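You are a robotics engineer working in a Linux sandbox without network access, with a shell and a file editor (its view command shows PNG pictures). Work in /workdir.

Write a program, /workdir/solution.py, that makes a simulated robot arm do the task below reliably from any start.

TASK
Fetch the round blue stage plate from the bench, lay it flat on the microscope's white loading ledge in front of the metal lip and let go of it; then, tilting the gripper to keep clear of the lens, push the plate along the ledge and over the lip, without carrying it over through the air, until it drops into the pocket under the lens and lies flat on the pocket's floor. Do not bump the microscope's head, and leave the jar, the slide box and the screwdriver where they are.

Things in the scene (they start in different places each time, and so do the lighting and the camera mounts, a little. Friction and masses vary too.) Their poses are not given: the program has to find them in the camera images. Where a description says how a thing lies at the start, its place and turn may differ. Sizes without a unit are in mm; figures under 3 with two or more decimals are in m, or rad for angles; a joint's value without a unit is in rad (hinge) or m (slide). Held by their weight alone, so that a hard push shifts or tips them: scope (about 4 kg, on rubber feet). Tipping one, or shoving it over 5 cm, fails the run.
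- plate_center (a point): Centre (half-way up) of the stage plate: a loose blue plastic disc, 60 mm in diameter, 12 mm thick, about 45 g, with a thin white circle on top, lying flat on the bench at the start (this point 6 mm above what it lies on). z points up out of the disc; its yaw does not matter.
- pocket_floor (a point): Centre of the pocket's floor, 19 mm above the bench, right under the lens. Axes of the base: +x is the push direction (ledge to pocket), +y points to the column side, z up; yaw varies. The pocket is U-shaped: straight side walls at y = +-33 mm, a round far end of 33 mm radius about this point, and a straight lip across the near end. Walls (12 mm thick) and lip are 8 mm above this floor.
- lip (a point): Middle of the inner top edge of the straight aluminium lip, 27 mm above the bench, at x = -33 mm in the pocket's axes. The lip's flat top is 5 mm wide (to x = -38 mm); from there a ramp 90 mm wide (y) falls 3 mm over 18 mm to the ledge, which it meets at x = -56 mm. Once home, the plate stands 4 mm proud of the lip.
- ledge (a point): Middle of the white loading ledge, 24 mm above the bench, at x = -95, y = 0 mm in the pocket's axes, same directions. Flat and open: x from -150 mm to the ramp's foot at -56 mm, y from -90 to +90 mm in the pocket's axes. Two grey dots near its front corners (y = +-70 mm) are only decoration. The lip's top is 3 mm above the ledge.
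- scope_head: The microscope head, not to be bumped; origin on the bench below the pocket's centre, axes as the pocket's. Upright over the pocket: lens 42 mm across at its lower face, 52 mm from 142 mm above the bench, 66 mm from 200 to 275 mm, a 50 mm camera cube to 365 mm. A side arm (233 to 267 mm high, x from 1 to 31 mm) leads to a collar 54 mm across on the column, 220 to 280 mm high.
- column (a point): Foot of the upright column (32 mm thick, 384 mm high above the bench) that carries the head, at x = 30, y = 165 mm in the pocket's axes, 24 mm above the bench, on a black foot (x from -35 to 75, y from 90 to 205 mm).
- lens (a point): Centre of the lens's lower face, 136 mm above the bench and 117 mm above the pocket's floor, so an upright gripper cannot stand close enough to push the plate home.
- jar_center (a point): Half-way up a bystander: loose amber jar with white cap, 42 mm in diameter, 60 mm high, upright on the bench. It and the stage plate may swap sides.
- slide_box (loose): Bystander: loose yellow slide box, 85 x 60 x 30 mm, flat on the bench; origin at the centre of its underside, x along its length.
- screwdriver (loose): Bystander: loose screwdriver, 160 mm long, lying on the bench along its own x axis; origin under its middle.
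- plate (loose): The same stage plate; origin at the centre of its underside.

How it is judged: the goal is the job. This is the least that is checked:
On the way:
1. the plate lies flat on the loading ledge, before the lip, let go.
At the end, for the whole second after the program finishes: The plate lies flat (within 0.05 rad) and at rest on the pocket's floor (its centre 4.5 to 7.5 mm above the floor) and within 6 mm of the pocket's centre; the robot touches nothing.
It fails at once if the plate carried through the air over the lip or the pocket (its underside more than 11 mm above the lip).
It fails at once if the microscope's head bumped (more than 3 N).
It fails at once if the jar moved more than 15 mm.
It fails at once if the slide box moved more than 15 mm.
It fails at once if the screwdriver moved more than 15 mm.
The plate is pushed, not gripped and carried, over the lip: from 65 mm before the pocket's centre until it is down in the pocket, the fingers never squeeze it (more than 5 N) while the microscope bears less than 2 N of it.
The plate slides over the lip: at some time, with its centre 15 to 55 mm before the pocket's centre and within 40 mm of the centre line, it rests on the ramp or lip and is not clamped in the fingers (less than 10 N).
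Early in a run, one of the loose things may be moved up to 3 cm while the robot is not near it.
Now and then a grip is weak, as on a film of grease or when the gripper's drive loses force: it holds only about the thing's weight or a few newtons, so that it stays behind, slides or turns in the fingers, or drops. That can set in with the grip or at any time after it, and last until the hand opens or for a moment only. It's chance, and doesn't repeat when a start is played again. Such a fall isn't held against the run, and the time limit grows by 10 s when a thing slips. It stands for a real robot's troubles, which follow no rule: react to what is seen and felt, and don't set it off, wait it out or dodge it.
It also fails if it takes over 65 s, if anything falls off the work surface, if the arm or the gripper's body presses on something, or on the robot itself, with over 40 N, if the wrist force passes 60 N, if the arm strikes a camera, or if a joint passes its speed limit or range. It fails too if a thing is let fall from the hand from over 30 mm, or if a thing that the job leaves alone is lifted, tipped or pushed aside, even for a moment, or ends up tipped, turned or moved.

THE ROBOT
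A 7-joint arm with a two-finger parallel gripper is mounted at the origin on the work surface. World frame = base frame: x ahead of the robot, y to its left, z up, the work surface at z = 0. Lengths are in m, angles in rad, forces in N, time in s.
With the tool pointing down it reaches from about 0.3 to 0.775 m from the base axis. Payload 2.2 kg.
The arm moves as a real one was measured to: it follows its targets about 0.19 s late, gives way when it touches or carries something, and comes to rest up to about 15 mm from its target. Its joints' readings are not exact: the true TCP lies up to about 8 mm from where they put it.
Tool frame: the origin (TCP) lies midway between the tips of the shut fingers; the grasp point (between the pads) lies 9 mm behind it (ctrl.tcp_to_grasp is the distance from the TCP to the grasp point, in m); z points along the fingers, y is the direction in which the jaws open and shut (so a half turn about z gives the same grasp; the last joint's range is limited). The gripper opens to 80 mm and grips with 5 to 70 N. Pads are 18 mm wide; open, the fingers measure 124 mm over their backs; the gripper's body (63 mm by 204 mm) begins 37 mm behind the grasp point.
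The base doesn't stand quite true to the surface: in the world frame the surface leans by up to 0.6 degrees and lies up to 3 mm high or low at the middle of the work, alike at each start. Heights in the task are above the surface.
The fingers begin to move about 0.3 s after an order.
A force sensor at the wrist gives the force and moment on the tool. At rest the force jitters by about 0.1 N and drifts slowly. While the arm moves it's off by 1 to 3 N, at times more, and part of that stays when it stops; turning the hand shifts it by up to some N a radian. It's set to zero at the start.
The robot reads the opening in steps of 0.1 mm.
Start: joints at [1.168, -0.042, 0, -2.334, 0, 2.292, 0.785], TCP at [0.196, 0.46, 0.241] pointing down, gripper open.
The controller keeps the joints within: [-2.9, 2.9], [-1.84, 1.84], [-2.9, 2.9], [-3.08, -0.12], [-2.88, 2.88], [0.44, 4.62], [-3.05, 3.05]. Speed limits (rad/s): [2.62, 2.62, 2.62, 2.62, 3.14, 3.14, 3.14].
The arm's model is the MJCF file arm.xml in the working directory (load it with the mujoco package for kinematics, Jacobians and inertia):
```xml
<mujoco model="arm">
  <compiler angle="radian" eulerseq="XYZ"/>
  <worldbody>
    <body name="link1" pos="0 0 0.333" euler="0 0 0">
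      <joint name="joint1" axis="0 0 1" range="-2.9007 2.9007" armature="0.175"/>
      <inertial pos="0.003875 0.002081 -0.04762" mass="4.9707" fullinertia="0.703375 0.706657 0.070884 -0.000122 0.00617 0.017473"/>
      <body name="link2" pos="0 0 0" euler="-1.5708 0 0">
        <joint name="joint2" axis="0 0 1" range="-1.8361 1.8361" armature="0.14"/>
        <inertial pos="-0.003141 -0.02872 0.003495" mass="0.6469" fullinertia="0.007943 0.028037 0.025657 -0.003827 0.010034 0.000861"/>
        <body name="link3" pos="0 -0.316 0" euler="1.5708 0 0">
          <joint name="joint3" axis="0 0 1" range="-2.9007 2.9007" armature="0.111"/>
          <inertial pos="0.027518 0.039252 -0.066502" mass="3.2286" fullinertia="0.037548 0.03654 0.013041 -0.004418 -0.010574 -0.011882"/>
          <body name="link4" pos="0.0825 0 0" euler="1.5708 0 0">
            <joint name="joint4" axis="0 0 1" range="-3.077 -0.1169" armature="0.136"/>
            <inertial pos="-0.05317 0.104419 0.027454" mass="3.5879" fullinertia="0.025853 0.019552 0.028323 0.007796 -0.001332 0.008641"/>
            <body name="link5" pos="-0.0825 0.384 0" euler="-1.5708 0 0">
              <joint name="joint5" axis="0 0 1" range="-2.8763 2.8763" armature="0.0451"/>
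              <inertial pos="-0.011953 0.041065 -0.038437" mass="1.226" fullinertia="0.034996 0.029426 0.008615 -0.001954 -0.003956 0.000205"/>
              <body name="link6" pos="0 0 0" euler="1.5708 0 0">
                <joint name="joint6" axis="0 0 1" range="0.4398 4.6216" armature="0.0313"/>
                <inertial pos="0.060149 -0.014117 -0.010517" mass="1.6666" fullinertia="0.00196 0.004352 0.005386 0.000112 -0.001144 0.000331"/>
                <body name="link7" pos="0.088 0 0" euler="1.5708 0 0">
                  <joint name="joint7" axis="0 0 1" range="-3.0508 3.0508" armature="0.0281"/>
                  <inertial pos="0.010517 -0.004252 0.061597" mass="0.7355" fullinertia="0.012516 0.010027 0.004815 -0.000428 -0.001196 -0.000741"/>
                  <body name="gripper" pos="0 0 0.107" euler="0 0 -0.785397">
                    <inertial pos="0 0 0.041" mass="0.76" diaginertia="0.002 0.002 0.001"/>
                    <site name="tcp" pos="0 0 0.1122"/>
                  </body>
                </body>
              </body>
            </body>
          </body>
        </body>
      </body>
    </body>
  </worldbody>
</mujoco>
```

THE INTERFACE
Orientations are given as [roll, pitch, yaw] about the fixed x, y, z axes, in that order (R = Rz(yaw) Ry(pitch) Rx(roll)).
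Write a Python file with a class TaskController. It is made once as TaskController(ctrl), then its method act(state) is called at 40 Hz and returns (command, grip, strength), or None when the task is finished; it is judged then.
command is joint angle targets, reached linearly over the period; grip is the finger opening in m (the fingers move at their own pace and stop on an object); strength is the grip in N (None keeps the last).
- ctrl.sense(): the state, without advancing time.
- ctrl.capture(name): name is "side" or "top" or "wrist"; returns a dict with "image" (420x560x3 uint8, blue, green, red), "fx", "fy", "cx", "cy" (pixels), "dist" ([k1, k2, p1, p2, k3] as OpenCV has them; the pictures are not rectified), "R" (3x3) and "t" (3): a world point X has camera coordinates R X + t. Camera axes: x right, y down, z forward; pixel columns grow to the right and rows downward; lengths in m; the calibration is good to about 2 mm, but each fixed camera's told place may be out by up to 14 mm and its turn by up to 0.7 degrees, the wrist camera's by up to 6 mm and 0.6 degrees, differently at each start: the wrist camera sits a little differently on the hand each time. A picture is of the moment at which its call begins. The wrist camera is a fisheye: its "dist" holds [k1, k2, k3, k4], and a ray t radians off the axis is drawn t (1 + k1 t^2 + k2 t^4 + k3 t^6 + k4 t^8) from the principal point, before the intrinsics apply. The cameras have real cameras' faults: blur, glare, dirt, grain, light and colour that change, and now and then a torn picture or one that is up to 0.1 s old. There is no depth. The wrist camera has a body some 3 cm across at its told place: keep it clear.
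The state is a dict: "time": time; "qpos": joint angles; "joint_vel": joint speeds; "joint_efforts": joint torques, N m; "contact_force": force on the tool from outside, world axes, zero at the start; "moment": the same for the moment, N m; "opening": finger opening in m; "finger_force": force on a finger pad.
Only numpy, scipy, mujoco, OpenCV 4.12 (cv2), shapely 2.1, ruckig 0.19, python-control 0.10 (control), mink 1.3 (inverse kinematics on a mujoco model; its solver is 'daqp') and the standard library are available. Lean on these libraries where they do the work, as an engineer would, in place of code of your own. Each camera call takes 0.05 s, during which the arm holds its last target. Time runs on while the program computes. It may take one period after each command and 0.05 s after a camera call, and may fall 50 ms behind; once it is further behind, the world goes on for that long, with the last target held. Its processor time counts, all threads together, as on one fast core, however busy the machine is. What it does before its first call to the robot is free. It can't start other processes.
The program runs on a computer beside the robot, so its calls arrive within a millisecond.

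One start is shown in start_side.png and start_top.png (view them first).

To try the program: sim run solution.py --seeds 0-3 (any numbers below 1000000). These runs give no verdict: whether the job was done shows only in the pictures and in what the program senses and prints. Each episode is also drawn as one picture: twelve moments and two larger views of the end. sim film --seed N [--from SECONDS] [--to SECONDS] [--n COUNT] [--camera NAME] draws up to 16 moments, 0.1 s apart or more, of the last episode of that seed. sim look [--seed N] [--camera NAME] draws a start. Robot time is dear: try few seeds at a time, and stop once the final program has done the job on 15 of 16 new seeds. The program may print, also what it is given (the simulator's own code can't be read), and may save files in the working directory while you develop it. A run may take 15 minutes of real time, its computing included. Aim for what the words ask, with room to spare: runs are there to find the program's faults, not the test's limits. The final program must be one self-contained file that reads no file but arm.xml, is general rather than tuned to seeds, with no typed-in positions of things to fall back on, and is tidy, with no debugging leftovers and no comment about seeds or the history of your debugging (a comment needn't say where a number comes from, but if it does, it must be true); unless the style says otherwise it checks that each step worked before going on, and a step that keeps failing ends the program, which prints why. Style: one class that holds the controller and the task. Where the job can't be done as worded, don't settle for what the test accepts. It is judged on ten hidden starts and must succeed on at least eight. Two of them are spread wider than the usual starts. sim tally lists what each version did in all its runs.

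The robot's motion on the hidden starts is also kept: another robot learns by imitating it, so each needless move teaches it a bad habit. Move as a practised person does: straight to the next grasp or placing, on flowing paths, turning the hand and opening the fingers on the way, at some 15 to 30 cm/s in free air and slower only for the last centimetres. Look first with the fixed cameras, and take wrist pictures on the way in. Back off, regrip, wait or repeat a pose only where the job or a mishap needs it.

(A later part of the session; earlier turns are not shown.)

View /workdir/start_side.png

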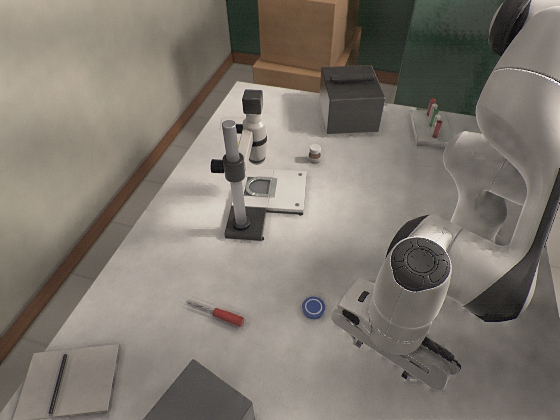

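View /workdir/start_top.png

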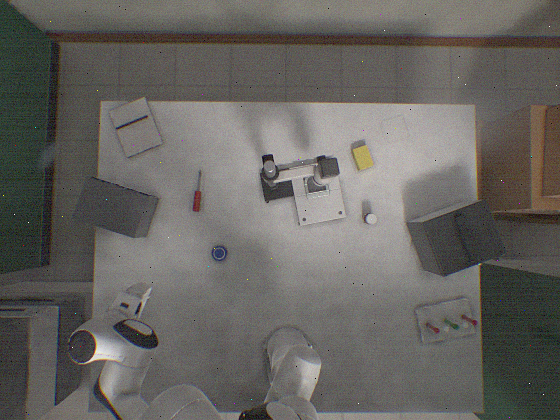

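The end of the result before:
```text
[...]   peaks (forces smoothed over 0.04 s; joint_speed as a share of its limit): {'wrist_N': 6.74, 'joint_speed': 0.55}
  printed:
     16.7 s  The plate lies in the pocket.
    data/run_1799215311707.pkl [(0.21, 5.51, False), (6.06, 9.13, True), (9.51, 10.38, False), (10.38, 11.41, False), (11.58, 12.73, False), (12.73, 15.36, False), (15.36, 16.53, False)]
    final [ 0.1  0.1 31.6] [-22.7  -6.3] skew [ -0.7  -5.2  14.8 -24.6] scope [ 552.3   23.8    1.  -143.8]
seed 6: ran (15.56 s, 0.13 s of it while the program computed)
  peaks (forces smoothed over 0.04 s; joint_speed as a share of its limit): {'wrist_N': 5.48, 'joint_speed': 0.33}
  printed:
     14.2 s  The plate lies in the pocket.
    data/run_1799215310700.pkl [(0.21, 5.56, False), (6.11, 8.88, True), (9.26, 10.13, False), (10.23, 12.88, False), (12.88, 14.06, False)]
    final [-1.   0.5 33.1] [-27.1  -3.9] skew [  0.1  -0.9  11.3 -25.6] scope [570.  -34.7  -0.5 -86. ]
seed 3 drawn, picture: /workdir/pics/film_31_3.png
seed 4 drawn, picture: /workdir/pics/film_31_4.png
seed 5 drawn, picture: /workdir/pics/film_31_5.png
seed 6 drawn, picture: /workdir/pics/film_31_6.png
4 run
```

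```bash
cd /workdir; python an.py data/run_1799215311707.pkl 8 17 | tail -32 | cut -c1-200; cp z.png r1.png; cp m_w.png r2.png;  python an.py data/run_1799215315546.pkl 3 12 | cut -c1-200
```

View /workdir/m_w.png

View /workdir/z.png

View /workdir/r2.png

```text
8.11 0.011 load tcp [-117.8  -82.7   62.9] S 0 [ 553.8   24.7   -0.2 -133.6    0.2    0.4   -0.1  -15.8] P 0 None [ 0.8  0.1 -9.2]
8.41 0.013 load tcp [-115.9  -29.7   56.5] S 1 [ 556.2   23.5   -0.3 -137.4    0.2   -1.1   -1.5  -11.5] P 0 None [ 0.8  0.1 -9.2]
8.63 0.014 load tcp [-108.    -4.5   46.1] S 1 [ 553.9   24.3    0.  -133.5    0.3    0.3    4.5  -26. ] P 0 None [ 0.8  0.1 -9.2]
8.83 0.012 load tcp [-102.6   -0.1   33.9] S 1 [ 553.3   24.     0.5 -132.9    0.5    0.2    7.   -31.4] P 0 None [ 0.8  0.1 -9.2]
9.56 0.016 both tcp [-102.6    0.9   28.1] S 1 [ 553.2   24.     0.4 -132.8    0.9    0.9    7.9  -31.9] P 0 None 
9.76 0.012 both tcp [-103.4    0.7   27.9] S 1 [ 553.2   24.1    0.3 -132.7    1.2    1.3    8.1  -32.3] P 0 None 
9.96 0.008 both tcp [-121.5    0.3   27.1] S 1 [ 553.8   24.3   -0.5 -133.7    0.1   -0.2    6.4  -32. ] P 0 None 
10.16 0.012 both tcp [-140.     0.7   28.5] S 0 [ 553.8   24.3   -0.5 -133.7    0.1   -0.2    6.4  -32. ] P 0 None 
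11.51 0.018 both tcp [-148.2    2.2   78.3] S 1 [ 554.4   24.2    1.1 -133.8   -0.    -0.3    8.5  -31.5] P 1 [-103.7    1.1   36.4] [-33.9  -5.6] 1 
11.58 0.016 both tcp [-148.1    2.2   78.1] S 1 [ 554.2   24.3    1.2 -133.8   -0.    -0.4    8.5  -31.5] P 1 [-103.6    1.    36.1] [-35.4  -6.3] 1 
11.78 0.006 scope tcp [-148.1    2.3   78. ] S 1 [ 554.2   24.3    1.2 -133.7   -0.1   -0.5    8.4  -31.5] P 0 None 
12.01 0.007 scope tcp [-147.5    3.8   70.1] S 1 [ 553.7   24.5    1.1 -133.6    0.1   -0.4    8.9  -31.8] P 0 None 
12.78 0.009 scope tcp [-146.4    1.2   31.9] S 1 [ 553.3   24.2   -0.3 -132.4    1.1    1.2    9.9  -32.4] P 0 None 
13.01 0.006 scope tcp [-143.7    1.4   32.1] S 1 [ 553.2   24.3   -0.4 -132.2    1.3    1.4   10.   -32.6] P 0 None 
13.21 0.004 scope tcp [-133.5    1.    31. ] S 1 [ 553.    24.    -0.7 -132.2    1.7    1.6   10.6  -32.5] P 0 None 
13.41 0.005 scope tcp [-124.1    1.1   31.2] S 1 [ 553.1   23.9   -0.8 -132.2    1.8    1.6   10.7  -32.6] P 0 None 
13.63 0.003 scope tcp [-112.5    0.2   31.1] S 1 [ 552.9   24.2   -0.6 -131.8    1.8    1.5   10.3  -33.1] P 0 None 
13.83 0.004 scope tcp [-102.    -0.2   31. ] S 1 [ 552.4   24.3   -0.4 -132.2    1.4    2.4   10.2  -31.7] P 0 None 
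14.03 0.006 scope tcp [-91.9   0.1  31.6] S 1 [ 552.1   24.1   -0.4 -132.6    1.3    3.2   10.3  -30.5] P 0 None 
14.26 0.006 scope tcp [-80.8  -0.   32.1] S 1 [ 551.7   23.9   -0.3 -132.9    1.3    3.4   10.2  -30. ] P 0 None 
14.46 0.006 scope tcp [-70.7   0.   32.5] S 1 [ 551.5   23.8   -0.3 -133.     1.1    4.7   10.4  -28.8] P 0 None 
14.66 0.007 scope tcp [-61.3  -0.2  33. ] S 1 [ 551.5   23.9   -0.3 -132.5    0.7    7.    10.8  -27.5] P 0 None 
14.88 0.006 scope tcp [-48.8   0.1  34.3] S 1 [ 551.4   23.6   -0.3 -134.6    0.7    4.4   10.5  -27.5] P 0 None 
15.08 0.006 scope tcp [-37.8  -0.   35.2] S 1 [ 550.8   23.3   -0.5 -143.6   -1.    -4.5   11.6  -26.1] P 0 None 
16.58 0.015 both tcp [-106.1   -1.1   74.2] S 1 [ 552.3   23.7    1.  -143.9   -0.8   -4.9   14.8  -24.8] P 1 [ 0.2  0.2 31.6] [-23.9  -7. ] 1 
16.66 0.013 both tcp [-106.3   -0.9   74.2] S 1 [ 552.3   23.8    1.  -143.8   -0.7   -5.2   14.8  -24.6] P 1 [-0.   0.1 31.6] [-22.7  -6.3] 1 
4.18 0.013 load tcp [-44.1 275.    3.3] S 0 [528.3   8.1  -0.   47.1   0.    0.    0.    0. ] P 0 [-44.  274.7  11.9] [-49.5  17.3] 1 [-0.1 -0.1 -8.9]
4.38 0.012 load tcp [-43.6 275.3   4.6] S 0 [528.3   8.1  -0.   47.1   0.    0.    0.    0. ] P 0 [-43.3 274.9  13. ] [-54.  22.] 1 [-0.3 -0.1 -8.6]
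4.61 0.011 load tcp [-47.8 272.6  26.8] S 0 [528.3   8.1  -0.   47.1   0.    0.    0.    0. ] P 0 [-47.5 272.3  35.3] [-55.7  23.8] 1 [-0.4 -0.  -8.5]
Traceback (most recent call last):
  File "/workdir/an.py", line 19, in <module>
    print('%.2f %.3f'%(i['t'],i['cpu']),i['w'][6:],'tcp',1e3*c.to_frame(i['scope'][:4],p),'S',int(i['sok']),i['scope']*1e3,'P',int(i['pok']),s and ('%s %s %d'%(1e3*c.to_frame(i['scope'][:4],s['top']),1e3*c.to_frame(np.r_[0,0,0,i['scope'][3]],s['normal'])[:2],s['ringed'])),'' if i['held'] is None else i['held']*1e3)
                                                                                                                                                                                                                                                  ~^^^^^^^^^^
KeyError: 'normal'
```

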